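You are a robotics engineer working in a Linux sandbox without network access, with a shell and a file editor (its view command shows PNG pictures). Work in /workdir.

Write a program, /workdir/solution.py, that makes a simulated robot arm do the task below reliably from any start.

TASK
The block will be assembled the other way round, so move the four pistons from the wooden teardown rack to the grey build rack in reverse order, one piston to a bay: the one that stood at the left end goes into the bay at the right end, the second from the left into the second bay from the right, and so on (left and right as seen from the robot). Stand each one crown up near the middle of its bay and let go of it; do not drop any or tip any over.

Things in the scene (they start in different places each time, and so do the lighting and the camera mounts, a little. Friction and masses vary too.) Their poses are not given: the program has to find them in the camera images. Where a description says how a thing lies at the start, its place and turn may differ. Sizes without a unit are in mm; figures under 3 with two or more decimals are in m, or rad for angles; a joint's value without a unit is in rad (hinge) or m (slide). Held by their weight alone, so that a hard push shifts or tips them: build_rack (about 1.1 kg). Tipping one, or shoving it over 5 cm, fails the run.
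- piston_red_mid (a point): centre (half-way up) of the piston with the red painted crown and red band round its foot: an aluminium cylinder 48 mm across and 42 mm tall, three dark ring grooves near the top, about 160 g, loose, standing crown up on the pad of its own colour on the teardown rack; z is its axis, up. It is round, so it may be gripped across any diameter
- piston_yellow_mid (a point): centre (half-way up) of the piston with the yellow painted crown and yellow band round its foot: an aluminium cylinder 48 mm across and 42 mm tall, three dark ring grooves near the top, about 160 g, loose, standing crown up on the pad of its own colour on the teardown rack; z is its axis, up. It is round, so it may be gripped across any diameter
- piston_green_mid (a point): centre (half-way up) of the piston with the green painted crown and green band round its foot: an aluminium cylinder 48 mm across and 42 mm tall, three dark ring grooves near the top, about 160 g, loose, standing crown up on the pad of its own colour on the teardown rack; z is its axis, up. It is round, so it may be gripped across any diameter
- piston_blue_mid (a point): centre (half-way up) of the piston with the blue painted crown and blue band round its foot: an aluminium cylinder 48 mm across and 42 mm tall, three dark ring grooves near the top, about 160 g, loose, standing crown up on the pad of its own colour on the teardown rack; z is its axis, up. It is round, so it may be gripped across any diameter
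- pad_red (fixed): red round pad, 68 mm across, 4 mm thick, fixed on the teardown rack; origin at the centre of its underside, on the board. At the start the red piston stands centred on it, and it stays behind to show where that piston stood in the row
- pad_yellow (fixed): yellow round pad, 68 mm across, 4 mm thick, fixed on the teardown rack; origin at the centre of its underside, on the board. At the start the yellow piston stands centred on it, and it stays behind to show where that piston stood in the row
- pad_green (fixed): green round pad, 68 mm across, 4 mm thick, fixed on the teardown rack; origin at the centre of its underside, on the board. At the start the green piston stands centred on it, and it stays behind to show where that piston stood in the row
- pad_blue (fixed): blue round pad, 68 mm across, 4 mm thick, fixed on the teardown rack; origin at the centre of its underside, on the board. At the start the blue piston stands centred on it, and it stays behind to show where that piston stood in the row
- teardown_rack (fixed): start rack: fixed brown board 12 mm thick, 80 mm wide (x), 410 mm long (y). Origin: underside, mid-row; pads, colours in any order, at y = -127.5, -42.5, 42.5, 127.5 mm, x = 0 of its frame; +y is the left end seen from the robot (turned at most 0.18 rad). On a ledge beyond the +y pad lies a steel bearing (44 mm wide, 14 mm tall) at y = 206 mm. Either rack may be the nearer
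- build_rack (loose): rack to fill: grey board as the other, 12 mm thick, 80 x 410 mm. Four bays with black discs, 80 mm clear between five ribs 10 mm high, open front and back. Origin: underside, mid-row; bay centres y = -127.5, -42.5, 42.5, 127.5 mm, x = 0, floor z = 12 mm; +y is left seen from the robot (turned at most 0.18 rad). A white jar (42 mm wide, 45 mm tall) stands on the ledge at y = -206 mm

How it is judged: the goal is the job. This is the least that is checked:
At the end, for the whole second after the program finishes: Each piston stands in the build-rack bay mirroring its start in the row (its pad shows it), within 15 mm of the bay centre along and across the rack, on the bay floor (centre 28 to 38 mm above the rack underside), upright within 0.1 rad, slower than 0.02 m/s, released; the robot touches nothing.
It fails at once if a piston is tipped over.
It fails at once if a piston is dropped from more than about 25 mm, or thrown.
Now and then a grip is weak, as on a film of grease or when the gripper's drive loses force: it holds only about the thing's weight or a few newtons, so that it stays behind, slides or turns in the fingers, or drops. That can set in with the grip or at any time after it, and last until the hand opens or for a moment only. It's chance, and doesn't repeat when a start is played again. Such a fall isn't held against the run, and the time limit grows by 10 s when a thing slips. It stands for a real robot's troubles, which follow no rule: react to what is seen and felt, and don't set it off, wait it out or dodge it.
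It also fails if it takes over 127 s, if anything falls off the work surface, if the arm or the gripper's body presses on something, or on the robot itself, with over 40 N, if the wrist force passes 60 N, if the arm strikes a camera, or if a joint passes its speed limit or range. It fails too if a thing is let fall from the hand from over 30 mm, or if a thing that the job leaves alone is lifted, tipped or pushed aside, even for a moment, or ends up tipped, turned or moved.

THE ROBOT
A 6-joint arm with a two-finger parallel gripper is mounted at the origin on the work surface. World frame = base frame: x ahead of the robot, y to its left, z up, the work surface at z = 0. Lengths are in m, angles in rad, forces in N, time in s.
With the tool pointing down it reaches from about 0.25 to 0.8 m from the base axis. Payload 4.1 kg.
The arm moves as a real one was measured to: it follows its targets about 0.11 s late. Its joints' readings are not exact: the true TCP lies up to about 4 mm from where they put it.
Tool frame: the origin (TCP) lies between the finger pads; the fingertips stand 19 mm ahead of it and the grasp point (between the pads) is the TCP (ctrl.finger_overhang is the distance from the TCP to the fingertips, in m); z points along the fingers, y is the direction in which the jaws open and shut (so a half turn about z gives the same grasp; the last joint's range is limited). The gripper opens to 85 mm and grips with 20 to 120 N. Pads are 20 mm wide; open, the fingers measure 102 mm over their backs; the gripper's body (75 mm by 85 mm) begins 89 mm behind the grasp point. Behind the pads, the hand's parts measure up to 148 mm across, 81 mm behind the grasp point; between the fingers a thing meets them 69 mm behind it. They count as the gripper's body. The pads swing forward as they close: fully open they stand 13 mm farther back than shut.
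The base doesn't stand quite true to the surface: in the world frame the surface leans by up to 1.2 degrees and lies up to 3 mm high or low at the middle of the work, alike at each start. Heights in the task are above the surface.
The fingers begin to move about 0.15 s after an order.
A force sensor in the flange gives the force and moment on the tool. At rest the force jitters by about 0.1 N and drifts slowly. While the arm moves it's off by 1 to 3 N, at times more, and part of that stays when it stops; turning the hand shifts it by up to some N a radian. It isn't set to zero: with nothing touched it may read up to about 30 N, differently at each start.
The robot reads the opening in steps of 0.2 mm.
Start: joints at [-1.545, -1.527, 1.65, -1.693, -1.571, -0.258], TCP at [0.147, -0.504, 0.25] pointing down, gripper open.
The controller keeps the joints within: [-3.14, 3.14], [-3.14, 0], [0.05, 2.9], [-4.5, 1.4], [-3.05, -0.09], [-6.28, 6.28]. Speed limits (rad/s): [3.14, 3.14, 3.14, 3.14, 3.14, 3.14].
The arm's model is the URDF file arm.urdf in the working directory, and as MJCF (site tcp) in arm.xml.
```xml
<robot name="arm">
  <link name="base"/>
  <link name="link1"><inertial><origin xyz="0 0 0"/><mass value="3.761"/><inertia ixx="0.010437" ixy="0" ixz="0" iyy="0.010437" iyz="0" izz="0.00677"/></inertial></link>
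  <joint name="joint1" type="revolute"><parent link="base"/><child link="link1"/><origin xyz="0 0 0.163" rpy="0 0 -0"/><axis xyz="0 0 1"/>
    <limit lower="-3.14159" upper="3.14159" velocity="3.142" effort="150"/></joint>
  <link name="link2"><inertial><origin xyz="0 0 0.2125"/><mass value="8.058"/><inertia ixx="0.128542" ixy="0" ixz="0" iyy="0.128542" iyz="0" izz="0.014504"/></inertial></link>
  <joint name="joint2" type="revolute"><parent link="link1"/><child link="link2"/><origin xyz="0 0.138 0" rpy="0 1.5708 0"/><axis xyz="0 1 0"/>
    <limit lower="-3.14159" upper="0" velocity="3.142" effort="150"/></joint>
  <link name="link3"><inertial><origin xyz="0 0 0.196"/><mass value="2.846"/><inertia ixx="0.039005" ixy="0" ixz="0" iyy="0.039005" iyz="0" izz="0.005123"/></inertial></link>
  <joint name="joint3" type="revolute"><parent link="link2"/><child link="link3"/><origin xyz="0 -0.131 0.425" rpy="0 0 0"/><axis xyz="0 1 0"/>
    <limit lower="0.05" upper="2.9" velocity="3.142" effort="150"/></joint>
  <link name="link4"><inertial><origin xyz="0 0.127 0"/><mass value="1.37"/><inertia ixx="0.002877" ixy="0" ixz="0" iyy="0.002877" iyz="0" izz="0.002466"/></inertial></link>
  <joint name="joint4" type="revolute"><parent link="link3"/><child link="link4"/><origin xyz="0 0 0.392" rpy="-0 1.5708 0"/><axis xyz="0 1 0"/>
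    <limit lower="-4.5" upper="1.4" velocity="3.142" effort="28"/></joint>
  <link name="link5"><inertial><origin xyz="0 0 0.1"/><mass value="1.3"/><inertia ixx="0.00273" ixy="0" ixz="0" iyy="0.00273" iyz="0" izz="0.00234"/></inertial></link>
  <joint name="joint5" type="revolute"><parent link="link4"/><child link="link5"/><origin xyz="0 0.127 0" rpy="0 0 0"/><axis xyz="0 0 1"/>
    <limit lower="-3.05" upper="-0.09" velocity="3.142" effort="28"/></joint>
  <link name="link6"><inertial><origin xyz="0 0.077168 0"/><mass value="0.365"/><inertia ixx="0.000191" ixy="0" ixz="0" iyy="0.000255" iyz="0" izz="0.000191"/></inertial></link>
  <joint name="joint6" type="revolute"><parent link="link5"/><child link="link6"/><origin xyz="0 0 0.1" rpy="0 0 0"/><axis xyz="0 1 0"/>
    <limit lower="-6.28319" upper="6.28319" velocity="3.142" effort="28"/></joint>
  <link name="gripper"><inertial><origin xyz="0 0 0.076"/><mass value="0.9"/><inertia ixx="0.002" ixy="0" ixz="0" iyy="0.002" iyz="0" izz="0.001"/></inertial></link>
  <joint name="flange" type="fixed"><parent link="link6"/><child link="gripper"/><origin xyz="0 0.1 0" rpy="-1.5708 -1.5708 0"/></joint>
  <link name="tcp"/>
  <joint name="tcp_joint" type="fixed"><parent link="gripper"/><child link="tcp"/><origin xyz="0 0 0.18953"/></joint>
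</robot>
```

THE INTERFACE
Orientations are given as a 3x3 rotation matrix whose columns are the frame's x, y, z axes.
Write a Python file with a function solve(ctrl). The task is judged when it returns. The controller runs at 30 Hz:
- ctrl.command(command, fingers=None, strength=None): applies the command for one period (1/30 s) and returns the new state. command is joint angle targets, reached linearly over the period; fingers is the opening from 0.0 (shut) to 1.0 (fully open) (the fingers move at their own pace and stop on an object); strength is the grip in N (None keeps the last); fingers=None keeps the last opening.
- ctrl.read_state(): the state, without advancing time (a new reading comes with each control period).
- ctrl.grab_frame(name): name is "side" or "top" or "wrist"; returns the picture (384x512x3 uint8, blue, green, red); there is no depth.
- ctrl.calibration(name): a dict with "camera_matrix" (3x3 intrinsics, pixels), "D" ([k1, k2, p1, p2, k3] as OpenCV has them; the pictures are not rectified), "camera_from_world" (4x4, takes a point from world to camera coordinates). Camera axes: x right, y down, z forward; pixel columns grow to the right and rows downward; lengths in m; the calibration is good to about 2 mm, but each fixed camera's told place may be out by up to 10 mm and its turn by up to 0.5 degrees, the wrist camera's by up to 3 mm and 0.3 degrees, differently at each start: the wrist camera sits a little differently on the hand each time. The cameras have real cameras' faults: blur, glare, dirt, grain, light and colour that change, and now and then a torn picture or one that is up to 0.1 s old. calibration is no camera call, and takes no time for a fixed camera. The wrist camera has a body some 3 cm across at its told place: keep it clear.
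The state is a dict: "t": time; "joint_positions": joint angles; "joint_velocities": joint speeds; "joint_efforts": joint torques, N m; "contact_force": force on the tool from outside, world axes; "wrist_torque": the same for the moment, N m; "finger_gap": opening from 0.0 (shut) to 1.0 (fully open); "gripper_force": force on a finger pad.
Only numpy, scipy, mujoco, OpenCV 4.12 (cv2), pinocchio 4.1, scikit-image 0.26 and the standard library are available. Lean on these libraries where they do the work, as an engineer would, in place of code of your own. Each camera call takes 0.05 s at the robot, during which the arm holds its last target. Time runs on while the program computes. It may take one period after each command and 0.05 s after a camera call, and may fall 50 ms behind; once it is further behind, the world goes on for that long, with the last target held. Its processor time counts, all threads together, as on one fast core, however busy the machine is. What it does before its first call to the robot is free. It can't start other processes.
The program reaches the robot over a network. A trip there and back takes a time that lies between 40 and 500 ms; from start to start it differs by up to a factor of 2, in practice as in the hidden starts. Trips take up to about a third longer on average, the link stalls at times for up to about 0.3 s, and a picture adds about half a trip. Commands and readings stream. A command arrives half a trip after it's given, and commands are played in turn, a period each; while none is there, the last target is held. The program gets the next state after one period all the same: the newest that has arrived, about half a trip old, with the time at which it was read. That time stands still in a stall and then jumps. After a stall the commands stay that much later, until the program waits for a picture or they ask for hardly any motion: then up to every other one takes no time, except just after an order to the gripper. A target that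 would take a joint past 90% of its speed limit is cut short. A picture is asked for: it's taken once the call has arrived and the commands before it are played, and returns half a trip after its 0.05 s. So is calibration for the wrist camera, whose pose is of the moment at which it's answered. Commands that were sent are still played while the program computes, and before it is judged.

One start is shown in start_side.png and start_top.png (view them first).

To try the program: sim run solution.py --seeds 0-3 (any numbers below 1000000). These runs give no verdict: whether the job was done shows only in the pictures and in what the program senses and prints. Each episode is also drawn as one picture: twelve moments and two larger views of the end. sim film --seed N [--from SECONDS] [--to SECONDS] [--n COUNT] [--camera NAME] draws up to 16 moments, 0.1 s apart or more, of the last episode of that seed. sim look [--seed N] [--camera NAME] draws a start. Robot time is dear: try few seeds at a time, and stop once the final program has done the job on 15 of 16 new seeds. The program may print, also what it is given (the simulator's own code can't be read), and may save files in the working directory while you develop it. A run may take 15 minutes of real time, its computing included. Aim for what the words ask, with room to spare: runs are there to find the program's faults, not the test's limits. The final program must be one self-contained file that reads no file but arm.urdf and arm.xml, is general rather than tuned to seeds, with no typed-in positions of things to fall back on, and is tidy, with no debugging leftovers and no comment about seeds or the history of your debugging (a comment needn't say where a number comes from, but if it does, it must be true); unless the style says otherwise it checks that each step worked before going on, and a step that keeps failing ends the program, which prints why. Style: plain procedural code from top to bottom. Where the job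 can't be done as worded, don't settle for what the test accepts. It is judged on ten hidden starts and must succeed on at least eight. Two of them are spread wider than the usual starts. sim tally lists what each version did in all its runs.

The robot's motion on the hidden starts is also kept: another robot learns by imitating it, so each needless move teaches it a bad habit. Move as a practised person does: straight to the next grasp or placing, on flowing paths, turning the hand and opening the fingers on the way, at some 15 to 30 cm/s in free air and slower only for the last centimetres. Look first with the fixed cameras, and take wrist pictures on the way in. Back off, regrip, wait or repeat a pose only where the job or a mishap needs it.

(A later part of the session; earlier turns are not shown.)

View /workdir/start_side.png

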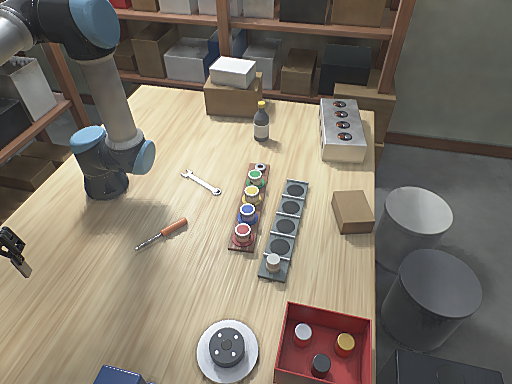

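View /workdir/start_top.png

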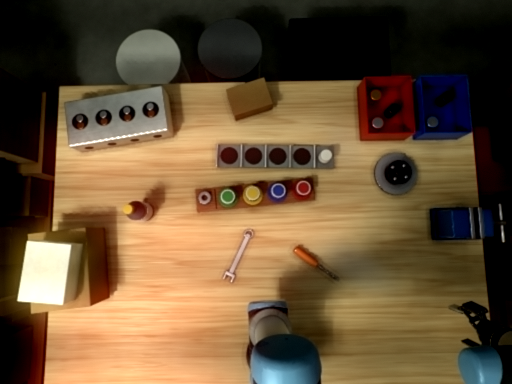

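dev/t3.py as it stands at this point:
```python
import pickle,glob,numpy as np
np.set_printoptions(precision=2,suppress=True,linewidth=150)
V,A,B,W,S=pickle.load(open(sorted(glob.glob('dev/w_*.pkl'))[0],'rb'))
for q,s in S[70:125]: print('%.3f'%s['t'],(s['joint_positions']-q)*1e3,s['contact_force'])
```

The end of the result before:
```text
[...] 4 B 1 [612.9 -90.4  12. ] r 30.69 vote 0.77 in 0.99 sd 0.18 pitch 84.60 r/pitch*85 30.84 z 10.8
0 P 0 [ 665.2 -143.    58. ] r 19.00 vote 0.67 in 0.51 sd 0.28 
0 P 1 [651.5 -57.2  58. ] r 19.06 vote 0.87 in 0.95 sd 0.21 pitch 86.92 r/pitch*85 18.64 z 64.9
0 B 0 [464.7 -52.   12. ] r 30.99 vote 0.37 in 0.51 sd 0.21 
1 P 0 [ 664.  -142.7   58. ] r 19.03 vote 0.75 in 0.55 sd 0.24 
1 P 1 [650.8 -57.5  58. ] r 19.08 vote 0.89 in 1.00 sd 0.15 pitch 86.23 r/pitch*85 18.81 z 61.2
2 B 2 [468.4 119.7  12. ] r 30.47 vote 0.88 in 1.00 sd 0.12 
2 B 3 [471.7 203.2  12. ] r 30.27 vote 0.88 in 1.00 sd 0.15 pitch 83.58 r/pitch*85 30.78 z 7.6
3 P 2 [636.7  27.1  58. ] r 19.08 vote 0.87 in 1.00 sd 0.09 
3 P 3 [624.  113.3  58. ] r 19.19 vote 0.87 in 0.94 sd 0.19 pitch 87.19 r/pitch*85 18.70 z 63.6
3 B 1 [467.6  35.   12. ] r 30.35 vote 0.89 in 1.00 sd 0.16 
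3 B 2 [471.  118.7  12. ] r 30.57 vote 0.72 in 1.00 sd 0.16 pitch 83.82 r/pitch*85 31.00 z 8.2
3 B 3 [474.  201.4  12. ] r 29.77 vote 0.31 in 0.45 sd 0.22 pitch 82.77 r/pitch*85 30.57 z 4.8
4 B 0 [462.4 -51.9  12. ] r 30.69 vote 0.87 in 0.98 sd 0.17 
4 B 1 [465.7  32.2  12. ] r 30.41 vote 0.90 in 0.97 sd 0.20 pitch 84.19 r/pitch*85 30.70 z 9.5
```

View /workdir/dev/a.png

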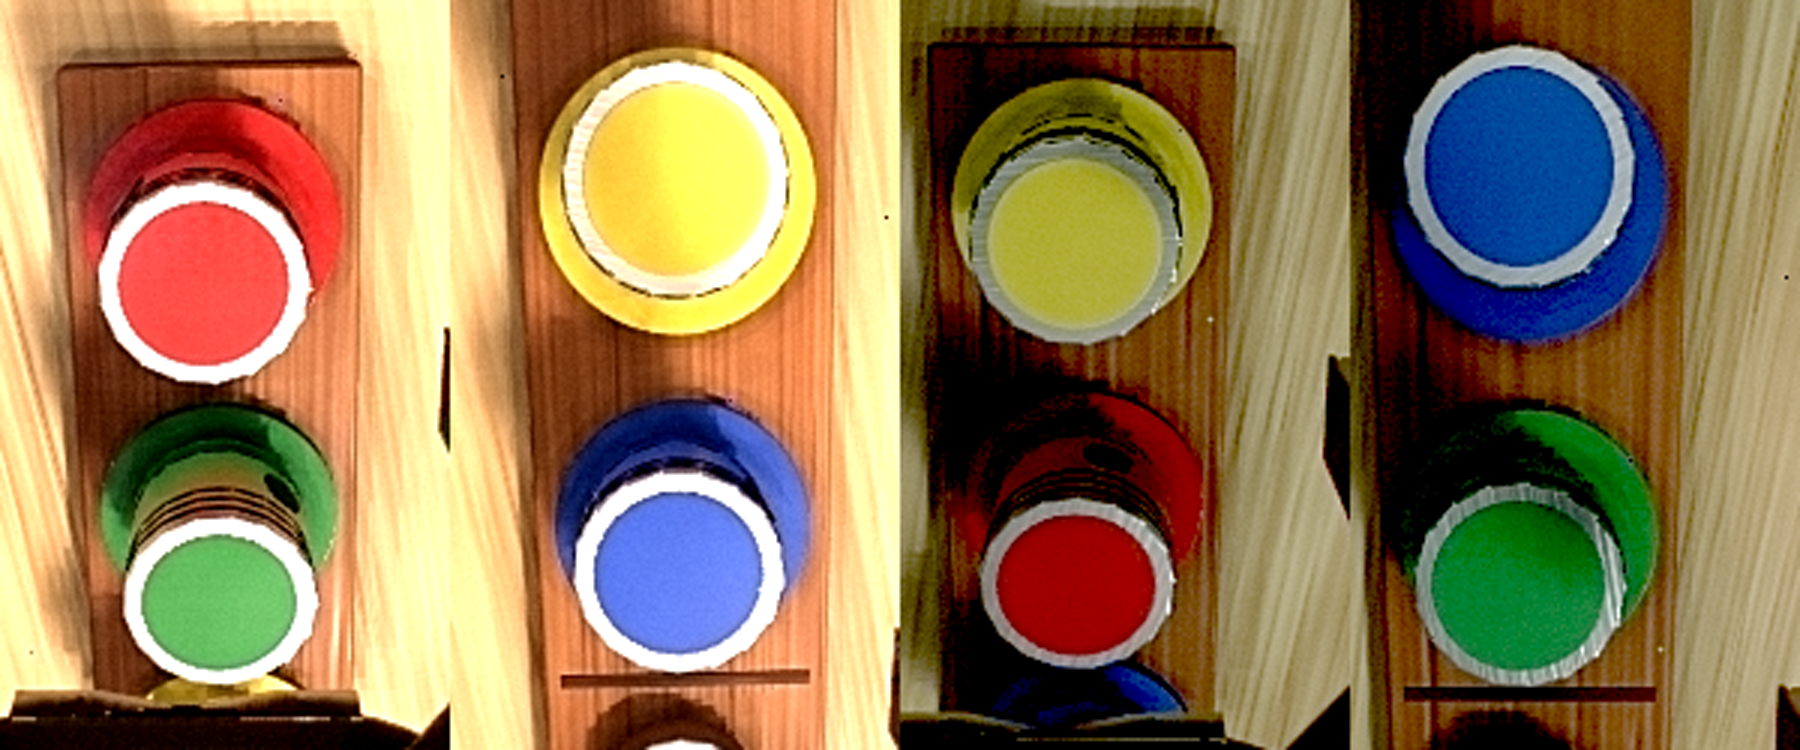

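```bash
cd /workdir; cat > solution.py <<'E'
"""Move four pistons from the teardown rack to the build rack in reverse order.

The fixed cameras find both racks; the wrist camera measures each crown and bay on the way in;
the force sensor feels the piston land. A hand pose is (x, y, z, yaw) with the fingers down;
at yaw 0 the jaws close along x, across the racks. Pistons and bays are counted from the right.
"""
import cv2
import mujoco
import numpy as np
from scipy.ndimage import map_coordinates
from scipy.optimize import linear_sum_assignment, minimize
from scipy.spatial.transform import Rotation

cv2.setNumThreads(1)

# The parts (m).
ROW = np.array([-0.1275, -0.0425, 0.0425, 0.1275])
JAR_Y, BEARING_Y = -0.206, 0.206
FLOOR_Z, CROWN_Z = 0.012, 0.058
PISTON_RADIUS, PISTON_HEIGHT = 0.024, 0.042
PAINT_RADIUS, DISC_RADIUS = 0.0191, 0.0308      # crown paint and bay disc, as the wrist camera sees them
COLOURS = ("red", "yellow", "green", "blue")
HUES = np.array([0.0, 52.0, 135.0, 222.0])      # degrees

# The hand.
RATE = 30
STROKE = 0.085
OPEN = 0.9
GRIP_FORCE = 30.0
GRIP_DEPTH = 0.015          # TCP below the crown
LOWEST_GRASP_Z = 0.038      # keeps the fingertips above the boards
GATE_Z = 0.075              # below this TCP height the hand moves only up and down
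TRAVEL_Z = 0.105
HOVER_Z = 0.095
SEARCH_Z = 0.22
BAY_HOVER = 0.030           # piston's foot above the floor for the last picture
TRAVEL_SPEED, LIFT_SPEED, LOWER_SPEED, TOUCH_SPEED = 0.27, 0.18, 0.07, 0.012
BUMP_FORCE, TOUCH_FORCE = 15.0, 4.0
BAY_TOLERANCE = 0.009
TRIES = 5

MODEL = mujoco.MjModel.from_xml_path("arm.xml")
DATA = mujoco.MjData(MODEL)
TCP = MODEL.site("tcp").id
HAND_DOWN = np.array([[0.0, -1.0, 0.0], [-1.0, 0.0, 0.0], [0.0, 0.0, -1.0]])
UP = np.array([0.0, 0.0, 1.0])

# The part of the surface that is searched for the racks, as a grid seen from above.
CELL = 0.004
GRID = np.stack(np.meshgrid(np.arange(0.2, 0.9, CELL), np.arange(-0.52, 0.52, CELL), indexing="ij"), -1)
ROW_IN_REACH = np.hypot(GRID[..., 0], np.abs(GRID[..., 1]) + ROW[-1]) < 0.87


# ---------------------------------------------------------------- arm

def tool_frame(joints):
    DATA.qpos[:] = joints
    mujoco.mj_kinematics(MODEL, DATA)
    frame = np.eye(4)
    frame[:3, :3] = DATA.site_xmat[TCP].reshape(3, 3)
    frame[:3, 3] = DATA.site_xpos[TCP]
    return frame


def joints_for(pose, joints):
    """Inverse kinematics by Newton steps from nearby joint angles."""
    wanted = Rotation.from_euler("z", pose[3]).as_matrix() @ HAND_DOWN
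    jacobian = np.zeros((6, 6))
    for _ in range(12):
        frame = tool_frame(joints)
        error = np.r_[pose[:3] - frame[:3, 3], Rotation.from_matrix(wanted @ frame[:3, :3].T).as_rotvec()]
        if np.abs(error).max() < 1e-5:
            break
        mujoco.mj_comPos(MODEL, DATA)
        mujoco.mj_jacSite(MODEL, DATA, jacobian[:3], jacobian[3:], TCP)
        joints = joints + np.linalg.solve(jacobian, error)
    inside = np.all((joints > MODEL.jnt_range[:, 0]) & (joints < MODEL.jnt_range[:, 1]))
    if np.abs(error).max() > 1e-4 or not inside:
        raise RuntimeError(f"the pose {pose.round(3)} is out of reach")
    return joints


def step(ctrl, arm, pose=None, fingers=None):
    """Command one period; `arm` keeps the last commanded pose and joints."""
    if pose is not None:
        arm["joints"] = joints_for(pose, arm["joints"])
        arm["pose"] = np.array(pose)
    return ctrl.command(arm["joints"], fingers=fingers, strength=GRIP_FORCE)


def gap(state):
    return state["finger_gap"] * STROKE


def is_holding(state):
    return gap(state) > 2 * PISTON_RADIUS - 0.008


def ramp(length, speed, ease):
    """Share of a move done after each period: steady `speed`, eased in and out over `ease` seconds."""
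    steady = np.ones(max(1, int(np.ceil(abs(length) / speed * RATE))))
    done = np.cumsum(np.convolve(steady, np.hanning(round(ease * RATE) + 1)[1:-1]))
    return done / done[-1]


def curve(start, end, lead_out=0.0, lead_in=0.0):
    """Points of a Bezier curve in the plane; a straight line without leads."""
    t = np.linspace(0, 1, 60)[:, None]
    return ((1 - t) ** 3 * start + 3 * t * (1 - t) ** 2 * (start + lead_out)
            + 3 * t ** 2 * (1 - t) * (end + lead_in) + t ** 3 * end)


def arc(start, goal, top=0.0, track=None):
    """Hand poses of one flowing move: rising to `top`, crossing along `track` and sinking overlap."""
    track = curve(start[:2], goal[:2]) if track is None else track
    along = np.r_[0, np.cumsum(np.linalg.norm(np.diff(track, axis=0), axis=1))]
    top = max(top, start[2], goal[2])
    rise = ramp(top - start[2], LIFT_SPEED, 0.3)
    cross = ramp(max(along[-1], 0.2 * abs(goal[3] - start[3])), TRAVEL_SPEED, 0.4)
    sink = ramp(top - goal[2], LIFT_SPEED, 0.4)
    cross_at = np.count_nonzero(start[2] + (top - start[2]) * rise < min(GATE_Z, top - 1e-4))
    above_gate = np.count_nonzero(top - (top - goal[2]) * sink > GATE_Z)
    sink_at = max(0, cross_at + len(cross) - above_gate + (3 if goal[2] > GATE_Z else 0))
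    count = max(len(rise), cross_at + len(cross), sink_at + len(sink))
    rise, cross, sink = (np.r_[np.zeros(at), part, np.ones(count - at - len(part))]
                         for at, part in ((0, rise), (cross_at, cross), (sink_at, sink)))
    return np.c_[np.interp(cross * along[-1], along, track[:, 0]),
                 np.interp(cross * along[-1], along, track[:, 1]),
                 start[2] + (top - start[2]) * rise - (top - goal[2]) * sink,
                 start[3] + (goal[3] - start[3]) * cross]


def follow(ctrl, arm, poses, fingers=None, carrying=False):
    """Play a move. Returns "done", or stops early and returns "bumped" or "lost"."""
    unloaded = ctrl.read_state()["contact_force"]
    for k, pose in enumerate(poses):
        state = step(ctrl, arm, pose, fingers)
        if np.linalg.norm(state["contact_force"] - unloaded) > BUMP_FORCE:
            return "bumped"
        if carrying and not is_holding(state):
            for index in k + np.cumsum(np.linspace(0.85, 0.1, 7)):
                step(ctrl, arm, np.array([np.interp(index, np.arange(len(poses)), axis) for axis in poses.T]), OPEN)
            return "lost"
    return "done"


def move(ctrl, arm, goal, top=0.0):
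    """Move the open, empty hand through free air."""
    if follow(ctrl, arm, arc(arm["pose"], goal, top), OPEN) != "done":
        raise RuntimeError("the empty hand ran into something")


def close_fingers(ctrl, arm):
    """Close the fingers; true if they stop at a piston's width."""
    gaps = []
    for _ in range(2 * RATE):
        state = step(ctrl, arm, fingers=0.0)
        gaps.append(gap(state))
        if not is_holding(state):
            return False
        at_width = gaps[-1] < 2 * PISTON_RADIUS + 0.006
        if at_width and (state["gripper_force"] > 0.6 * GRIP_FORCE or len(gaps) > 8 and np.ptp(gaps[-8:]) < 0.0005):
            return True
    return False


def open_fingers(ctrl, arm):
    """Open the fingers and wait until they are clear of a piston."""
    for _ in range(3 * RATE):
        if gap(step(ctrl, arm, fingers=OPEN)) > 2 * PISTON_RADIUS + 0.006:
            return
    raise RuntimeError("the fingers do not open")


def lower_to_touch(ctrl, arm, goal, margin):
    """Lower the piston to within `margin` of `goal`, then creep on until it is felt to land."""
    start = arm["pose"]
    quick = max(0.0, start[2] - goal[2] - margin)
    quick_count = max(4, round(quick / LOWER_SPEED * RATE))
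    creep_count = round((start[2] - quick - goal[2] + margin + 0.002) / TOUCH_SPEED * RATE)
    window = np.hanning(8)[1:-1]
    drops = np.r_[np.full(quick_count, quick / quick_count), np.full(creep_count, TOUCH_SPEED / RATE)]
    depths = np.cumsum(np.convolve(drops, window / window.sum()))
    across = np.r_[ramp(np.linalg.norm(goal[:2] - start[:2]), LOWER_SPEED, 0.3), np.ones(len(depths))]
    forces = [ctrl.read_state()["contact_force"][2]] * 8
    for depth, share in zip(depths, across):
        state = step(ctrl, arm, np.r_[start[:2] + share * (goal[:2] - start[:2]), start[2] - depth, start[3]])
        forces.append(state["contact_force"][2])
        if not is_holding(state):
            return "lost"
        near_floor = start[2] - depth < goal[2] + margin
        if forces[-1] - np.median(forces[-12:]) > (TOUCH_FORCE if near_floor else 2 * TOUCH_FORCE):
            felt_at = tool_frame(state["joint_positions"])[2, 3]
            step(ctrl, arm, np.r_[arm["pose"][:2], max(arm["pose"][2], felt_at), start[3]], OPEN)
            return "done"
    return "done"


# ---------------------------------------------------------------- fixed cameras

def project(view, points):
    """Pixels of world points (the lenses' distortion is radial)."""
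    pose, matrix, (k1, k2, _, _, k3) = view["camera_from_world"], view["camera_matrix"], view["D"]
    seen = points @ pose[:3, :3].T + pose[:3, 3]
    flat = seen[..., :2] / np.maximum(seen[..., 2:], 1e-3)
    r2 = (flat ** 2).sum(-1, keepdims=True)
    return (flat * (1 + r2 * (k1 + r2 * (k2 + r2 * k3))) * np.diag(matrix)[:2] + matrix[:2, 2]).astype(np.float32)


def plan_view(view, height):
    """The picture laid flat on GRID at the given height."""
    pixels = project(view, np.dstack([GRID, np.full(GRID.shape[:2], height)]))
    image = cv2.GaussianBlur(view["image"].astype(np.float32), (0, 0), 0.7)
    return cv2.remap(image, pixels, None, cv2.INTER_LINEAR, borderMode=cv2.BORDER_REPLICATE)


def ring_mean(plan, inner, outer):
    half = int(outer / CELL) + 1
    radius = np.hypot(*np.mgrid[-half:half + 1, -half:half + 1]) * CELL
    ring = ((radius >= inner) & (radius <= outer)).astype(np.float32)
    return cv2.filter2D(plan, -1, ring / ring.sum())


def rack_evidence(view):
    """Maps on GRID of how much each cell looks like a crown's rim, each paint colour and a bay."""
    plan = plan_view(view, CROWN_Z)
    pale = np.log(plan.min(-1) + 25)
    rims = ring_mean(pale, 0.0195, 0.0245) - np.maximum(ring_mean(pale, 0, 0.016), ring_mean(pale, 0.027, 0.033))
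    balanced = plan / np.median(plan[::4, ::4].reshape(-1, 3) + 1, axis=0)
    b, g, r = cv2.split(balanced / (balanced.sum(-1, keepdims=True) + 0.15))
    paint = np.dstack([r - np.maximum(g, b), np.minimum(r, g) - b, g - np.maximum(r, b), b - np.maximum(r, g)]).clip(0)
    paints = ring_mean(paint, 0, 0.030) - ring_mean(paint, 0.044, 0.056)
    grey = plan_view(view, FLOOR_Z).max(-1)
    disc, around = ring_mean(grey, 0, 0.027), ring_mean(grey, 0.034, 0.042)
    spread = np.sqrt((ring_mean(grey ** 2, 0, 0.027) - disc ** 2).clip(0))
    bays = (around - disc - spread) / (around + disc + 10)
    return [np.sqrt(evidence.clip(0)) for evidence in (rims, paints, bays)]


def on_rack(rack, ys):
    """Where the points of a rack's middle line lie; a rack is (x, y, yaw)."""
    return rack[:2] + np.multiply.outer(ys, [-np.sin(rack[2]), np.cos(rack[2])])


def read_map(evidence, points):
    return map_coordinates(evidence, ((points - GRID[0, 0]) / CELL).T, order=1)


def best_row(spots, allowed, paints=None):
    """The rack whose four places fit `spots` best and, if `paints` is given, show all four colours."""
    best_score, best_rack = -1.0, None
    for yaw in np.arange(-0.36, 0.37, 0.04):
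        shifts = -np.rint(on_rack(np.array([0, 0, yaw]), ROW) / CELL).astype(int)
        score = sum(np.roll(spots, shift, (0, 1)) for shift in shifts)
        if paints is not None:
            score += np.maximum.reduce([np.roll(paints, shift, (0, 1)) for shift in shifts]) @ np.ones(4, np.float32)
        cell = np.unravel_index(np.argmax(score * allowed), score.shape)
        if score[cell] / 4 > best_score:
            best_score, best_rack = score[cell] / 4, np.r_[GRID[cell], yaw]
    return best_rack, best_score


def refine_row(spots, rack):
    smooth = cv2.GaussianBlur(spots, (0, 0), 1.0)
    simplex = rack + np.vstack([np.zeros(3), np.diag([CELL, CELL, 0.03])])
    return minimize(lambda trial: -read_map(smooth, on_rack(trial, ROW)).sum(), rack, method="Nelder-Mead",
                    options={"initial_simplex": simplex, "xatol": 3e-4, "fatol": 1e-3}).x


def survey(ctrl):
    """Find both racks, and the pistons' colours, with the fixed cameras."""
    for _ in range(3):
        top_image = np.median([ctrl.grab_frame("top") for _ in range(3)], axis=0)
        top = rack_evidence(dict(ctrl.calibration("top"), image=top_image))
        side = rack_evidence(dict(ctrl.calibration("side"), image=ctrl.grab_frame("side")))
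        rims, paints, bays = (a + 0.5 * b for a, b in zip(top, side))
        teardown, teardown_score = best_row(rims, ROW_IN_REACH, paints)
        beside = np.abs((GRID - teardown[:2]) @ [np.cos(teardown[2]), np.sin(teardown[2])]) > 0.07
        build, build_score = best_row(bays, ROW_IN_REACH & beside)
        if teardown_score > 0.45 and build_score > 0.25:
            break
    else:
        raise RuntimeError("the fixed cameras do not show both racks")
    teardown, build = refine_row(top[0], teardown), refine_row(top[2], build)
    likeness = np.array([read_map(paint, on_rack(teardown, ROW)) for paint in cv2.split(paints)]).T
    return {"teardown": teardown, "build": build,
            "colours": linear_sum_assignment(likeness, maximize=True)[1],
            "crowns": np.c_[on_rack(teardown, ROW), np.full(4, CROWN_Z)],
            "crown_measured": np.zeros(4, bool),
            "bays": np.c_[on_rack(build, ROW), np.full(4, FLOOR_Z)],
            "bay_measured": np.zeros(4, bool)}


# ---------------------------------------------------------------- wrist camera

def wrist_view(ctrl, arm):
    """A wrist picture with its pose, and two maps that brighten outwards at a disc's and a crown's edge."""
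    image = ctrl.grab_frame("wrist")
    tool = tool_frame(ctrl.read_state()["joint_positions"])
    camera = tool @ arm["camera_mount"]
    b, g, r = cv2.split(np.sqrt(cv2.GaussianBlur(image.astype(np.float32), (0, 0), 0.8) + 4))
    return dict(arm["lens"], image=image, tool=tool, eye=camera[:3, 3], camera_from_world=np.linalg.inv(camera),
                disc=(b + g + r) / 3, crown=cv2.min(cv2.min(b, g), r) - 0.6 * cv2.max(cv2.max(b, g), r))


def sample(view, kind, points):
    return cv2.remap(view[kind], project(view, points), None, cv2.INTER_LINEAR, borderValue=np.nan)


def circle_candidates(view, kind, radius, guess, reach, count):
    """The likeliest centres of a level circle within `reach` of `guess`, by a vote of edge directions."""
    half_ring = int(radius * 1000) + 3
    half = half_ring + int(reach * 1000)
    offsets = np.dstack([*np.mgrid[-half:half + 1, -half:half + 1], np.zeros((2 * half + 1,) * 2)]) / 1000
    patch = sample(view, kind, guess + offsets)
    slopes = np.nan_to_num(np.dstack([cv2.Sobel(patch, -1, 0, 1), cv2.Sobel(patch, -1, 1, 0)]) / 8)
    slopes /= np.linalg.norm(slopes, axis=-1, keepdims=True) + 0.08
    spokes = np.dstack(np.mgrid[-half_ring:half_ring + 1, -half_ring:half_ring + 1])
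    lengths = np.linalg.norm(spokes, axis=-1, keepdims=True) + 1e-6
    ring = np.exp(-0.5 * (lengths - radius * 1000) ** 2)
    votes = cv2.matchTemplate(slopes, (ring / ring.sum() * spokes / lengths).astype(np.float32), cv2.TM_CCORR)
    centres = []
    for _ in range(count):
        _, vote, _, (column, row) = cv2.minMaxLoc(votes)
        if vote > 0.2:
            centres.append(guess + offsets[row + half_ring, column + half_ring])
        cv2.circle(votes, (column, row), 15, 0, -1)
    return centres


def fit_circle(view, kind, radius, centre, lean):
    """Fit a circle of known radius, leaning by about `lean` at most, to the edges around `centre`.

    Returns its centre, its axis and the share of its outline that lies on an edge.
    """
    angles = np.linspace(0, 2 * np.pi, 96, endpoint=False)
    rows = np.arange(len(angles))
    turn = Rotation.identity()
    stiffness = np.diag((0.001 / np.array([0.05, 0.05, 0.05, lean, lean, 0.01])) ** 2)
    pitch = 0.00025
    for reach, scatter in ((0.003, 0.0015), (0.0025, 0.0008), (0.0015, 0.0004), (0.0012, 0.0004)):
        spokes, axis = turn.apply(np.c_[np.cos(angles), np.sin(angles), 0 * angles]), turn.apply(UP)
        steps = np.arange(-reach - 2 * pitch, reach + 2.5 * pitch, pitch)
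        profile = sample(view, kind, centre + spokes[:, None] * (radius + steps)[:, None])
        slope = np.nan_to_num(profile[:, 2:] - profile[:, :-2])
        peak = slope[:, 1:-1].argmax(1) + 1
        before, at, after = (slope[rows, peak + k] for k in (-1, 0, 1))
        found = (at > 0.04) & (at >= before) & (at >= after)
        offset = steps[peak + 1] + pitch / 2 * (before - after) / np.minimum(before - 2 * at + after, -1e-6)
        rays = centre + radius * spokes - view["eye"]
        shift = spokes - np.outer((spokes * rays).sum(1) / (rays @ axis), axis)
        jacobian = np.c_[shift, radius * np.cross(spokes, shift)]
        pull = stiffness @ np.r_[0, 0, 0, turn.as_rotvec()]
        change = np.zeros(6)
        for _ in range(3):
            weighted = jacobian.T * (found / (1 + ((offset - jacobian @ change) / scatter) ** 2) ** 2)
            change = np.linalg.solve(weighted @ jacobian + stiffness, weighted @ offset - pull)
        centre, turn = centre + change[:3], Rotation.from_rotvec(change[3:]) * turn
    return centre, turn.apply(UP), np.mean(found & (np.abs(offset - jacobian @ change) < 0.0005))


def colour_at(view, crown):
    """Index in COLOURS of a crown's paint."""
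    spots = crown + np.array([[(x, y, 0) for x in (-0.008, 0, 0.008)] for y in (-0.008, 0, 0.008)])
    paint = np.median(cv2.remap(view["image"], project(view, spots), None, cv2.INTER_LINEAR), axis=(0, 1))
    hue = cv2.cvtColor(np.float32([[paint]]) / 255, cv2.COLOR_BGR2HSV)[0, 0, 0]
    return np.abs((hue - HUES + 180) % 360 - 180).argmin()


def find_crown(view, guess, reach, colour=None):
    """Centre and axis of a crown near `guess`, of the given colour if there is one, or None."""
    for centre in circle_candidates(view, "crown", PAINT_RADIUS, guess, reach, 1 if reach < 0.05 else 8):
        centre, axis, share = fit_circle(view, "crown", PAINT_RADIUS, centre, 0.1)
        if share > 0.6 and abs(centre[2] - guess[2]) < 0.025 and colour in (None, colour_at(view, centre)):
            return centre, axis
    return None


def measure_crowns(view, scene, index):
    """Update the crown to be picked next and its waiting neighbour; true if the first was seen."""
    crowns, measured = scene["crowns"], scene["crown_measured"]
    seen = find_crown(view, crowns[index], 0.035)
    if seen is None:
        return False
    if not measured.any() and not scene["bay_measured"].any():
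        camera_error = np.r_[(seen[0] - crowns[index])[:2], 0]
        crowns += camera_error
        scene["bays"] += camera_error
    crowns[index], measured[index] = seen[0], True
    if index < 3 and not measured[index + 1]:
        neighbour = find_crown(view, crowns[index + 1], 0.012)
        if neighbour is not None and abs(neighbour[0][2] - seen[0][2]) < 0.006:
            crowns[index + 1], measured[index + 1] = neighbour[0], True
    return True


def measure_bays(view, scene, bay):
    """Update the bays from the empty one right of `bay`, which lies under the camera; true if it was seen."""
    bays, measured = scene["bays"], scene["bay_measured"]
    if bay == 0:
        return False
    for centre in circle_candidates(view, "disc", DISC_RADIUS, bays[bay - 1], 0.03, 1):
        centre, _, share = fit_circle(view, "disc", DISC_RADIUS, centre, 0.005)
        if share > 0.6 and abs(centre[2] - FLOOR_Z) < 0.015:
            bays[measured[bay - 1] | ~measured] += centre - bays[bay - 1]
            measured[bay - 1] = True
            return True
    return False


def held_crown(view, depth):
    """Centre and axis of the crown between the fingers, which may have slid down from `depth`, or None."""
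    for slide in (0.0, 0.012, 0.024):
        seen = find_crown(view, view["tool"][:3, 3] + (depth - slide) * UP, 0.012)
        if seen is not None:
            return seen
    return None


# ---------------------------------------------------------------- the job

def obstacles(scene, index):
    """Where the other pistons, the jar and the bearing stand."""
    return np.vstack([np.delete(scene["crowns"][:, :2], index, 0),
                      on_rack(scene["build"], JAR_Y), on_rack(scene["teardown"], BEARING_Y)])


def grasp_yaw(scene, index):
    """Jaws across the nearer rack, turned only as far as the fingers need to clear other things."""
    place = scene["crowns"][index, :2]
    rack = min(scene["teardown"], scene["build"], key=lambda r: np.linalg.norm(on_rack(r, ROW) - place, axis=1).min())
    others = obstacles(scene, index)

    def clearance(yaw):
        fingers = place + np.outer([-0.05, -0.035, 0.035, 0.05], [np.cos(yaw), np.sin(yaw)])
        return min(0.042, np.linalg.norm(fingers[:, None] - others, axis=-1).min())

    return max(rack[2] + np.array([0, 0.3, -0.3, 0.6, -0.6, 0.9, -0.9, 1.2, -1.2, 1.55]), key=clearance)


def carry_track(scene, index, start, end):
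    """The straightest way to the bay that does not lead over another piston or the jar."""
    others = obstacles(scene, index)[:-1]
    across = np.array([np.cos(scene["build"][2]), np.sin(scene["build"][2])])
    across *= np.sign(across @ (end - start))
    leads = sorted(((a, b) for a in np.arange(0, 0.13, 0.03) for b in np.arange(0, 0.13, 0.03)), key=sum)
    tracks = [curve(start, end, a * across, -b * across) for a, b in leads]
    return max(tracks, key=lambda t: min(2 * PISTON_RADIUS + 0.005, np.linalg.norm(t[:, None] - others, axis=-1).min()))


def pick(ctrl, arm, scene, index):
    """Go to a piston, looking on the way in unless it is already measured, and grip it."""
    yaw = grasp_yaw(scene, index)
    if not scene["crown_measured"][index]:
        move(ctrl, arm, np.r_[scene["crowns"][index, :2], HOVER_Z, yaw], TRAVEL_Z)
        if not any(measure_crowns(wrist_view(ctrl, arm), scene, index) for _ in range(3)):
            return "unseen"
    crown = scene["crowns"][index]
    goal = np.r_[crown[:2], max(crown[2] - GRIP_DEPTH, LOWEST_GRASP_Z), yaw]
    overhead = np.linalg.norm(goal[:2] - arm["pose"][:2]) < 0.04 and arm["pose"][2] > GATE_Z
    poses = arc(arm["pose"], goal, 0.0 if overhead else TRAVEL_Z)
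    if follow(ctrl, arm, poses[:-3], OPEN) != "done" or follow(ctrl, arm, poses[-3:], 0.0) != "done":
        return "bumped"
    return "done" if close_fingers(ctrl, arm) else "missed"


def place(ctrl, arm, scene, index, bay):
    """Carry the gripped piston to its bay, set it down, let go and check how it stands."""
    start, bays = arm["pose"], scene["bays"]
    depth = scene["crowns"][index, 2] - start[2]
    hover = np.r_[bays[bay] + (BAY_HOVER + PISTON_HEIGHT - depth) * UP, scene["build"][2]]
    poses = arc(start, hover, TRAVEL_Z, carry_track(scene, index, start[:2], hover[:2]))
    outcome = follow(ctrl, arm, poses, carrying=True)
    if outcome != "done":
        return outcome

    for _ in range(3):
        view = wrist_view(ctrl, arm)
        bay_known = measure_bays(view, scene, bay) or scene["bay_measured"][bay]
        held = held_crown(view, depth)
        if bay_known and held is not None:
            break
    tcp = view["tool"][:3, 3]
    crown, axis = held if held is not None else (tcp + depth * UP, UP)
    foot = crown - PISTON_HEIGHT * axis - PISTON_RADIUS * np.linalg.norm(axis[:2]) * UP
    margin = 0.005 if bay_known and held is not None else 0.012
    outcome = lower_to_touch(ctrl, arm, tcp + bays[bay] - foot, margin)
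    if outcome != "done":
        return outcome

    open_fingers(ctrl, arm)
    for _ in range(4):
        seen = find_crown(wrist_view(ctrl, arm), bays[bay] + PISTON_HEIGHT * UP, 0.03)
        if seen is not None and stands_in_bay(scene, bay, *seen):
            scene["crowns"][index] = seen[0]
            return "done"
    return "misplaced"


def stands_in_bay(scene, bay, crown, axis):
    error = crown - PISTON_HEIGHT * UP - scene["bays"][bay]
    return np.linalg.norm(error[:2]) < BAY_TOLERANCE and abs(error[2]) < 0.012 and axis[2] > np.cos(0.15)


def find_again(ctrl, arm, scene, index):
    """After a mishap, look for the piston: first from where the hand is, then from higher up."""
    open_fingers(ctrl, arm)
    scene["crown_measured"][:] = False
    x, y, z, yaw = arm["pose"]
    for height in (max(z, HOVER_Z), SEARCH_Z):
        if height > z:
            move(ctrl, arm, np.array([x, y, height, yaw]))
        for _ in range(2):
            seen = find_crown(wrist_view(ctrl, arm), np.array([x, y, 0.052]), 0.06 + height, scene["colours"][index])
            if seen is not None:
                scene["crowns"][index] = seen[0]
                return seen
    raise RuntimeError(f"the {COLOURS[scene['colours'][index]]} piston is nowhere to be seen crown up")


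def transfer(ctrl, arm, scene, index):
    """Bring one piston to the bay that mirrors its place in the row."""
    bay, name = 3 - index, COLOURS[scene["colours"][index]]
    for _ in range(TRIES):
        outcome = pick(ctrl, arm, scene, index)
        if outcome == "done":
            outcome = place(ctrl, arm, scene, index, bay)
        if outcome != "done":
            print(f"{name} piston: {outcome}, looking for it again")
        if outcome == "done" or stands_in_bay(scene, bay, *find_again(ctrl, arm, scene, index)):
            offset = np.linalg.norm((scene["crowns"][index] - scene["bays"][bay])[:2])
            print(f"{name} piston stands in bay {bay + 1} from the right, {offset * 1000:.1f} mm off its centre")
            return
    raise RuntimeError(f"the {name} piston was not placed in {TRIES} tries")


def solve(ctrl):
    joints = ctrl.read_state()["joint_positions"]
    tool, lens = tool_frame(joints), ctrl.calibration("wrist")
    arm = {"joints": joints, "pose": np.r_[tool[:3, 3], np.arctan2(tool[0, 0], -tool[1, 0])],
           "lens": lens, "camera_mount": np.linalg.inv(lens["camera_from_world"] @ tool)}
    try:
        scene = survey(ctrl)
        for index in range(4):
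            transfer(ctrl, arm, scene, index)
        move(ctrl, arm, np.r_[arm["pose"][:2], TRAVEL_Z, arm["pose"][3]])
        print("all four pistons are in the build rack")
    except RuntimeError as problem:
        print("stopped:", problem)
E
cat > dev/rec_tail.py <<'E'

# ---- recorder
import pickle as _pk, types as _ty, traceback as _tb
_solve=solve
_LOG=[]
def _wrap(name):
    f=globals()[name]
    def g(*a,**k):
        r=f(*a,**k)
        import copy
        _LOG.append((name,_T[0],copy.deepcopy(r) if name!='wrist_view' else {x:r[x] for x in r if x not in('disc','crown')},
            [copy.deepcopy(x) for x in a if isinstance(x,(np.ndarray,float,int,str)) or (isinstance(x,dict) and 'bays' in x)]))
        return r
    globals()[name]=g
_T=[0]
for _n in 'wrist_view survey find_crown measure_bays lower_to_touch close_fingers open_fingers pick place fit_circle'.split(): _wrap(_n)
def solve(ctrl):
    S=[];F=[]
    def command(q,fingers=None,strength=None):
        s=ctrl.command(q,fingers=fingers,strength=strength);S.append((q,fingers,s));_T[0]=s['t'];return s
    def grab(n):
        im=ctrl.grab_frame(n);_T[0]=ctrl.read_state()['t']
        if n!='wrist':F.append((n,im,ctrl.calibration(n)))
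        return im
    try:_solve(_ty.SimpleNamespace(command=command,grab_frame=grab,read_state=ctrl.read_state,calibration=ctrl.calibration))
    except Exception: print(_tb.format_exc())
    tag=int(abs(F[0][2]['camera_from_world'][0][3])*1e6);print('tag',tag)
    _pk.dump((S,F,_LOG),open('dev/r_%d.pkl'%tag,'wb'))
E
cat > dev/t4.py <<'E'
import sys;sys.path.insert(0,'.')
from solution import *
import pickle,glob,time,types
np.set_printoptions(precision=1,suppress=True,linewidth=150)
for f in sorted(glob.glob('dev/w_*.pkl')):
    V,A,B,W,S=pickle.load(open(f,'rb'))
    t=time.time();sc=survey(types.SimpleNamespace(grab_frame=lambda n:V[n]['image'],calibration=lambda n:V[n]));print(time.time()-t,sc['teardown']*1e3,sc['build']*1e3,sc['colours'])
    for wi,w in enumerate(W):
        tool=tool_frame(w['s']['joint_positions']);arm=dict(lens=w,camera_mount=np.linalg.inv(w['camera_from_world']@tool))
        v=wrist_view(types.SimpleNamespace(grab_frame=lambda n:w['image'],read_state=lambda:w['s']),arm)
        for kind,P,R,l in(('crown',sc['crowns'],PAINT_RADIUS,.1),('disc',sc['bays'],DISC_RADIUS,.005)):
            for j in range(4):
                t=time.time()
                for c in circle_candidates(v,kind,R,P[j],.03,1):
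                    c,a,s=fit_circle(v,kind,R,c,l)
                    if s>.3:print(wi,kind,j,c*1e3,(c-P[j])*1e3,a[:2]*1e3,'%.2f'%s,colour_at(v,c),'%.0fms'%(1e3*(time.time()-t)))
E
python3 dev/t4.py
```

```text
0.6236720085144043 [ 436.  -146.8 -189.2] [616.  -45.7  93.6] [0 2 1 3]
0 crown 0 [ 410.2 -272.8   55.1] [-1.8 -0.8 -2.9] [-17.9  -5.8] 0.99 0 17ms
0 crown 1 [ 423.7 -189.7   52.8] [-4.3 -1.2 -5.2] [-15.2   2.2] 0.90 2 13ms
0 crown 2 [ 427.9 -127.5   75.3] [-16.1 -22.4  17.3] [ 6.2 38.5] 0.34 0 13ms
1 crown 0 [ 409.1 -273.3   57. ] [-2.9 -1.3 -1. ] [-16.1 -13.4] 1.00 0 13ms
1 crown 1 [ 422.2 -192.1   57. ] [-5.8 -3.6 -1. ] [-16.1   2.2] 0.99 2 13ms
2 crown 3 [452.8 -23.9  54. ] [-7.2 -2.3 -4. ] [16.9  3.3] 0.48 0 13ms
2 disc 2 [606.   -4.7  10.2] [-6.  -1.3 -1.8] [ 0. -0.] 1.00 0 16ms
2 disc 3 [599.6  79.9  10.7] [-4.5 -1.3 -1.3] [-0.3 -0.1] 1.00 0 16ms
3 crown 2 [ 437.8 -107.6   58.1] [-6.2 -2.6  0.1] [ 6.9 -7.7] 1.00 1 13ms
3 crown 3 [454.  -24.   54.5] [-6.  -2.4 -3.5] [-23.8  -7.8] 1.00 3 13ms
3 disc 0 [ 619.9 -174.7   11.6] [-7.9 -2.1 -0.4] [-0.  -0.1] 0.42 0 16ms
3 disc 1 [613.1 -90.   12.7] [-6.9 -2.   0.7] [-0.7 -0. ] 0.99 0 16ms
3 disc 2 [607.4  -5.1  11. ] [-4.7 -1.7 -1. ] [-1.1 -0.3] 0.92 0 16ms
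4 crown 2 [ 478.4 -139.6   65.1] [ 34.4 -34.6   7.1] [-10.8 -45.3] 0.44 1 13ms
4 disc 0 [ 619.5 -174.9   12.5] [-8.4 -2.3  0.5] [-0.3  0.1] 1.00 0 16ms
4 disc 1 [612.9 -89.9  11.2] [-7.  -1.9 -0.8] [-0.8 -0.1] 1.00 0 16ms
4 disc 2 [593.8 -37.2  21.9] [-18.3 -33.8   9.9] [ 0. -0.] 0.31 0 15ms
0.5014407634735107 [633.    1.9 165.4] [456.1  90.5 -32.2] [1 0 3 2]
0 crown 0 [ 663.7 -130.2   24. ] [  9.7  -6.4 -34. ] [ 6.7 19.7] 0.94 1 13ms
0 crown 1 [651.1 -52.8  50.6] [ 11.1 -12.8  -7.4] [ -5.7 -14.9] 0.92 0 13ms
0 disc 0 [465.8 -53.2  14.1] [ 13.8 -16.2   2.1] [0.1 0. ] 0.51 2 16ms
1 crown 0 [ 663.7 -137.1   42.1] [  9.7 -13.3 -15.9] [1.2 4.3] 1.00 1 13ms
1 crown 1 [650.7 -55.8  55.6] [ 10.7 -15.8  -2.4] [-8.  -2.7] 1.00 0 13ms
1 disc 0 [465.6 -52.7  13.3] [ 13.6 -15.8   1.3] [-0.1  0.3] 0.54 2 15ms
2 disc 2 [468.6 119.4   9. ] [ 11.1 -13.6  -3. ] [0. 0.] 1.00 0 15ms
2 disc 3 [472.1 204.2   7.3] [ 11.9 -13.7  -4.7] [ 0.  -0.2] 0.99 0 15ms
3 crown 2 [636.9  26.8  55.4] [ 10.9 -17.   -2.6] [ 5.3 -3. ] 1.00 3 13ms
3 crown 3 [624.1 114.2  55.5] [ 12.1 -13.5  -2.5] [  7.7 -18.2] 0.85 2 12ms
3 disc 0 [462.7 -49.5   9.4] [ 10.7 -12.5  -2.6] [-0. -0.] 0.32 0 15ms
3 disc 1 [465.4  34.7   8. ] [ 10.6 -13.3  -4. ] [-0.3  0.5] 1.00 0 15ms
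3 disc 2 [469.9 119.2  10.1] [ 12.4 -13.8  -1.9] [-0.2  0.1] 1.00 3 15ms
4 disc 0 [462.4 -51.6  10.7] [ 10.4 -14.7  -1.3] [-0.1 -0.2] 0.99 0 15ms
4 disc 1 [466.   34.2   8.3] [ 11.3 -13.8  -3.7] [-0.4 -0.6] 0.97 0 16ms
4 disc 2 [469.6 122.6   3. ] [ 12.2 -10.3  -9. ] [-0. -0.] 0.32 0 15ms
```

```bash
cd /workdir; cat > dev/t5.py <<'E'
import sys;sys.path.insert(0,'.')
from solution import *
import pickle,glob
np.set_printoptions(precision=0,suppress=True,linewidth=200)
F=sorted(glob.glob('dev/w_*.pkl'))
for fi,wi,c in((1,1,[.664,-.1427,.058]),(1,1,[.6508,-.0575,.058]),(1,3,[.6367,.0271,.058]),(1,3,[.624,.1133,.058]),(0,3,[.4378,-.1076,.058]),(0,3,[.4538,-.025,.058]),(0,1,[.4091,-.2736,.058])):
    w=pickle.load(open(F[fi],'rb'))[3][wi]
    a=np.linspace(0,6.28,90);u=np.c_[np.cos(a),np.sin(a),0*a];r=np.arange(.015,.0251,.0005)
    p=cv2.remap(w['image'].astype(np.float32),project(w,np.array(c)+u[:,None]*r[:,None]),None,1).mean(0)
    print(r*1e4);print(p.T)
E
python3 dev/t5.py
```

```text
[150. 155. 160. 165. 170. 175. 180. 185. 190. 195. 200. 205. 210. 215. 220. 225. 230. 235. 240. 245. 250.]
[[ 11.  12.  14.  17.  22.  26.  27.  30.  35.  41.  46.  50.  52.  53.  49.  43.  38.  34.  27.  17.  10.]
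 [115. 114. 114. 114. 114. 111. 103.  97.  92.  89.  85.  81.  79.  76.  71.  64.  54.  49.  48.  46.  45.]
 [119. 118. 117. 117. 116. 112. 104.  97.  91.  85.  81.  76.  73.  71.  66.  61.  53.  50.  52.  51.  52.]]
[150. 155. 160. 165. 170. 175. 180. 185. 190. 195. 200. 205. 210. 215. 220. 225. 230. 235. 240. 245. 250.]
[[  0.   0.   0.   0.   0.   0.   0.   1.  15.  49.  76.  81.  80.  81.  84.  82.  60.  24.   5.   1.   1.]
 [  0.   0.   0.   0.   0.   0.   0.   1.  16.  51.  79.  85.  84.  86.  90.  87.  65.  29.   9.   4.   4.]
 [ 98.  97.  95.  92.  88.  81.  70.  60.  66.  92. 108. 104.  96.  92.  93.  90.  70.  34.  15.  12.  14.]]
[150. 155. 160. 165. 170. 175. 180. 185. 190. 195. 200. 205. 210. 215. 220. 225. 230. 235. 240. 245. 250.]
[[ 94.  94.  93.  91.  88.  83.  72.  58.  67. 123. 134. 122. 114. 113. 118. 108.  62.  25.  15.  23.  28.]
 [ 18.  18.  18.  18.  18.  17.  14.   9.  29.  96. 117. 112. 110. 111. 116. 104.  53.  14.   3.   3.   4.]
 [  0.   0.   0.   0.   0.   0.   0.   0.  16.  76.  99.  96.  96.  99. 105.  94.  46.  11.   3.   5.   6.]]
[150. 155. 160. 165. 170. 175. 180. 185. 190. 195. 200. 205. 210. 215. 220. 225. 230. 235. 240. 245. 250.]
[[ 6.  6.  7.  7.  8.  9.  9.  9. 20. 49. 66. 69. 71. 75. 75. 63. 40. 16.  4.  2.  2.]
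 [58. 58. 57. 56. 55. 52. 48. 43. 49. 74. 85. 84. 83. 86. 86. 75. 51. 26. 12. 12. 14.]
 [ 0.  0.  0.  0.  1.  1.  1.  2. 12. 40. 58. 62. 66. 72. 75. 67. 46. 25. 15. 15. 16.]]
[150. 155. 160. 165. 170. 175. 180. 185. 190. 195. 200. 205. 210. 215. 220. 225. 230. 235. 240. 245. 250.]
[[ 83.  84.  85.  88.  95. 104. 116. 127. 154. 205. 227. 233. 235. 237. 236. 197. 112.  80.  93. 100.  93.]
 [235. 235. 235. 235. 235. 235. 234. 228. 232. 249. 252. 251. 250. 251. 252. 229. 171. 162. 194. 215. 217.]
 [255. 255. 255. 255. 255. 254. 253. 250. 249. 255. 255. 255. 255. 255. 255. 240. 196. 193. 221. 236. 238.]]
[150. 155. 160. 165. 170. 175. 180. 185. 190. 195. 200. 205. 210. 215. 220. 225. 230. 235. 240. 245. 250.]
[[248. 246. 244. 239. 232. 217. 193. 181. 218. 252. 255. 255. 255. 255. 255. 250. 208. 133.  83.  75.  81.]
 [130. 130. 130. 129. 128. 122. 111. 114. 181. 247. 255. 255. 255. 255. 255. 251. 211. 133.  81.  72.  76.]
 [100. 101. 102. 103. 104. 101.  94. 102. 175. 246. 255. 255. 255. 255. 255. 254. 226. 161. 113. 106. 111.]]
[150. 155. 160. 165. 170. 175. 180. 185. 190. 195. 200. 205. 210. 215. 220. 225. 230. 235. 240. 245. 250.]
[[ 74.  74.  75.  77.  80.  80.  76.  74. 125. 221. 254. 255. 255. 255. 255. 253. 221. 134.  57.  31.  33.]
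 [ 80.  80.  81.  83.  86.  86.  82.  80. 131. 224. 254. 255. 255. 255. 255. 254. 227. 148.  74.  48.  52.]
 [255. 255. 255. 255. 255. 255. 247. 228. 235. 252. 255. 255. 255. 255. 255. 255. 241. 190. 135. 119. 131.]]
```

```bash
cd /workdir; python3 - <<'E'
s=open('solution.py').read()
s=s.replace('''    b, g, r = cv2.split(np.sqrt(cv2.GaussianBlur(image.astype(np.float32), (0, 0), 0.8) + 4))
    return dict(arm["lens"], image=image, tool=tool, eye=camera[:3, 3], camera_from_world=np.linalg.inv(camera),
                disc=(b + g + r) / 3, crown=cv2.min(cv2.min(b, g), r) - 0.6 * cv2.max(cv2.max(b, g), r))
''','''    smooth = cv2.GaussianBlur(image.astype(np.float32), (0, 0), 0.8)
    b, g, r = cv2.split(smooth)
    return dict(arm["lens"], image=image, tool=tool, eye=camera[:3, 3], camera_from_world=np.linalg.inv(camera),
                smooth=smooth, disc=(b + g + r) / 3, crown=cv2.min(cv2.min(b, g), r) - cv2.max(cv2.max(b, g), r))
''')
s=s.replace("cv2.INTER_LINEAR, borderValue=np.nan)","cv2.INTER_LINEAR, borderValue=(np.nan,) * 3)")
s=s.replace("keepdims=True) + 0.08","keepdims=True) + 1.0")
s=s.replace('''        profile = sample(view, kind, centre + spokes[:, None] * (radius + steps)[:, None])
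        slope = np.nan_to_num(profile[:, 2:] - profile[:, :-2])
''','''        points = centre + spokes[:, None] * (radius + steps)[:, None]
        slope = np.nan_to_num(np.gradient(sample(view, kind, points), axis=1))[:, 1:-1]
        if reach < 0.002:       # colour edges are blurred, so the last rounds take the sharp change of brightness too
            change = np.nan_to_num(np.gradient(sample(view, "smooth", points), axis=1))[:, 1:-1]
            slope = np.linalg.norm(change, axis=-1) * (slope.sum(1, keepdims=True) > 2)
''').replace("(at > 0.04)","(at > 0.3)").replace("(0.0015, 0.0004), (0.0012, 0.0004)","(0.0018, 0.0006), (0.0012, 0.0004)")
open('solution.py','w').write(s)
E
sed -i "s/not in('disc','crown')/not in('disc','crown','smooth')/" dev/rec_tail.py; python3 dev/t4.py
```

```text
0.5500071048736572 [ 436.  -146.8 -189.2] [616.  -45.7  93.6] [0 2 1 3]
0 crown 0 [ 410.  -273.7   57.7] [-2.  -1.8 -0.3] [-16.2  -7.7] 1.00 0 16ms
0 crown 1 [ 423.1 -192.4   57.2] [-4.9 -3.9 -0.8] [-14.3  13.3] 0.91 2 14ms
1 crown 0 [ 409.  -273.8   58.6] [-3.  -1.8  0.6] [-21.  -11.4] 1.00 0 14ms
1 crown 1 [ 422.  -193.    58.2] [-6.  -4.5  0.2] [-16.    1.1] 0.99 2 14ms
2 crown 3 [455.2 -23.3  57.5] [-4.7 -1.8 -0.5] [19.8 -0.5] 0.48 0 14ms
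2 disc 2 [606.   -4.6  11.4] [-6.  -1.2 -0.6] [ 0. -0.] 1.00 0 17ms
2 disc 3 [599.6  79.7  11.7] [-4.5 -1.6 -0.3] [-0.3 -0.1] 1.00 0 16ms
3 crown 2 [ 437.8 -107.5   59.2] [-6.1 -2.5  1.2] [11.7 -7.9] 1.00 1 14ms
3 crown 3 [453.9 -24.6  56.4] [-6.1 -3.  -1.6] [-26.1  -4.1] 1.00 3 14ms
3 disc 0 [ 618.1 -174.    14.6] [-9.8 -1.3  2.6] [-0.  -0.1] 0.43 0 16ms
3 disc 1 [612.1 -90.   14.1] [-7.9 -2.   2.1] [-0.9  0. ] 1.00 0 16ms
3 disc 2 [605.6  -5.9  13.8] [-6.4 -2.6  1.8] [-1.1 -0.2] 0.90 1 16ms
4 crown 2 [ 472.3 -132.1   58.1] [ 28.3 -27.1   0.1] [-87.4  35.4] 0.49 1 14ms
4 disc 0 [ 619.5 -175.2   13.4] [-8.4 -2.5  1.4] [-0.3  0. ] 1.00 0 16ms
4 disc 1 [613.  -90.5  12.1] [-7.  -2.5  0.1] [-0.8 -0. ] 0.98 0 16ms
0.5045754909515381 [633.    1.9 165.4] [456.1  90.5 -32.2] [1 0 3 2]
0 crown 0 [ 664.2 -141.1   58.5] [ 10.2 -17.3   0.5] [ 8.  11.2] 0.99 1 14ms
0 crown 1 [651.7 -59.5  62. ] [ 11.7 -19.5   4. ] [-12.6 -11.7] 0.98 0 13ms
0 disc 0 [467.5 -54.4  16.8] [ 15.5 -17.5   4.8] [0.1 0. ] 0.52 2 16ms
1 crown 0 [ 663.5 -141.5   59.5] [  9.5 -17.7   1.5] [-0.1 10. ] 1.00 1 14ms
1 crown 1 [650.9 -58.7  60. ] [ 10.9 -18.7   2. ] [ -5.3 -13.6] 1.00 0 14ms
1 disc 0 [465.8 -52.9  13.5] [ 13.8 -15.9   1.5] [-0.1  0.3] 0.52 2 17ms
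2 disc 2 [468.5 119.5  10.6] [ 11.  -13.4  -1.4] [0. 0.] 1.00 0 17ms
2 disc 3 [471.9 203.9   9. ] [ 11.7 -14.   -3. ] [-0.  -0.1] 0.99 0 16ms
3 crown 2 [636.6  27.3  59.7] [ 10.6 -16.6   1.7] [4.1 9.3] 1.00 3 14ms
3 crown 3 [623.9 112.7  60.5] [ 11.9 -15.    2.5] [-10.7 -17.2] 0.92 2 14ms
3 disc 0 [462.9 -49.2   9.8] [ 10.9 -12.3  -2.2] [-0. -0.] 0.31 0 16ms
3 disc 1 [466.4  34.9   9.8] [ 11.6 -13.1  -2.2] [0.1 0.4] 0.99 0 19ms
3 disc 2 [470.3 119.   10.8] [ 12.8 -14.   -1.2] [-0.3 -0. ] 1.00 3 18ms
4 disc 0 [462.3 -51.9  12.3] [ 10.3 -15.    0.3] [-0.1 -0.1] 1.00 0 17ms
4 disc 1 [465.8  32.9  10.8] [ 11.  -15.1  -1.2] [-0.5 -0.4] 0.98 0 16ms
```

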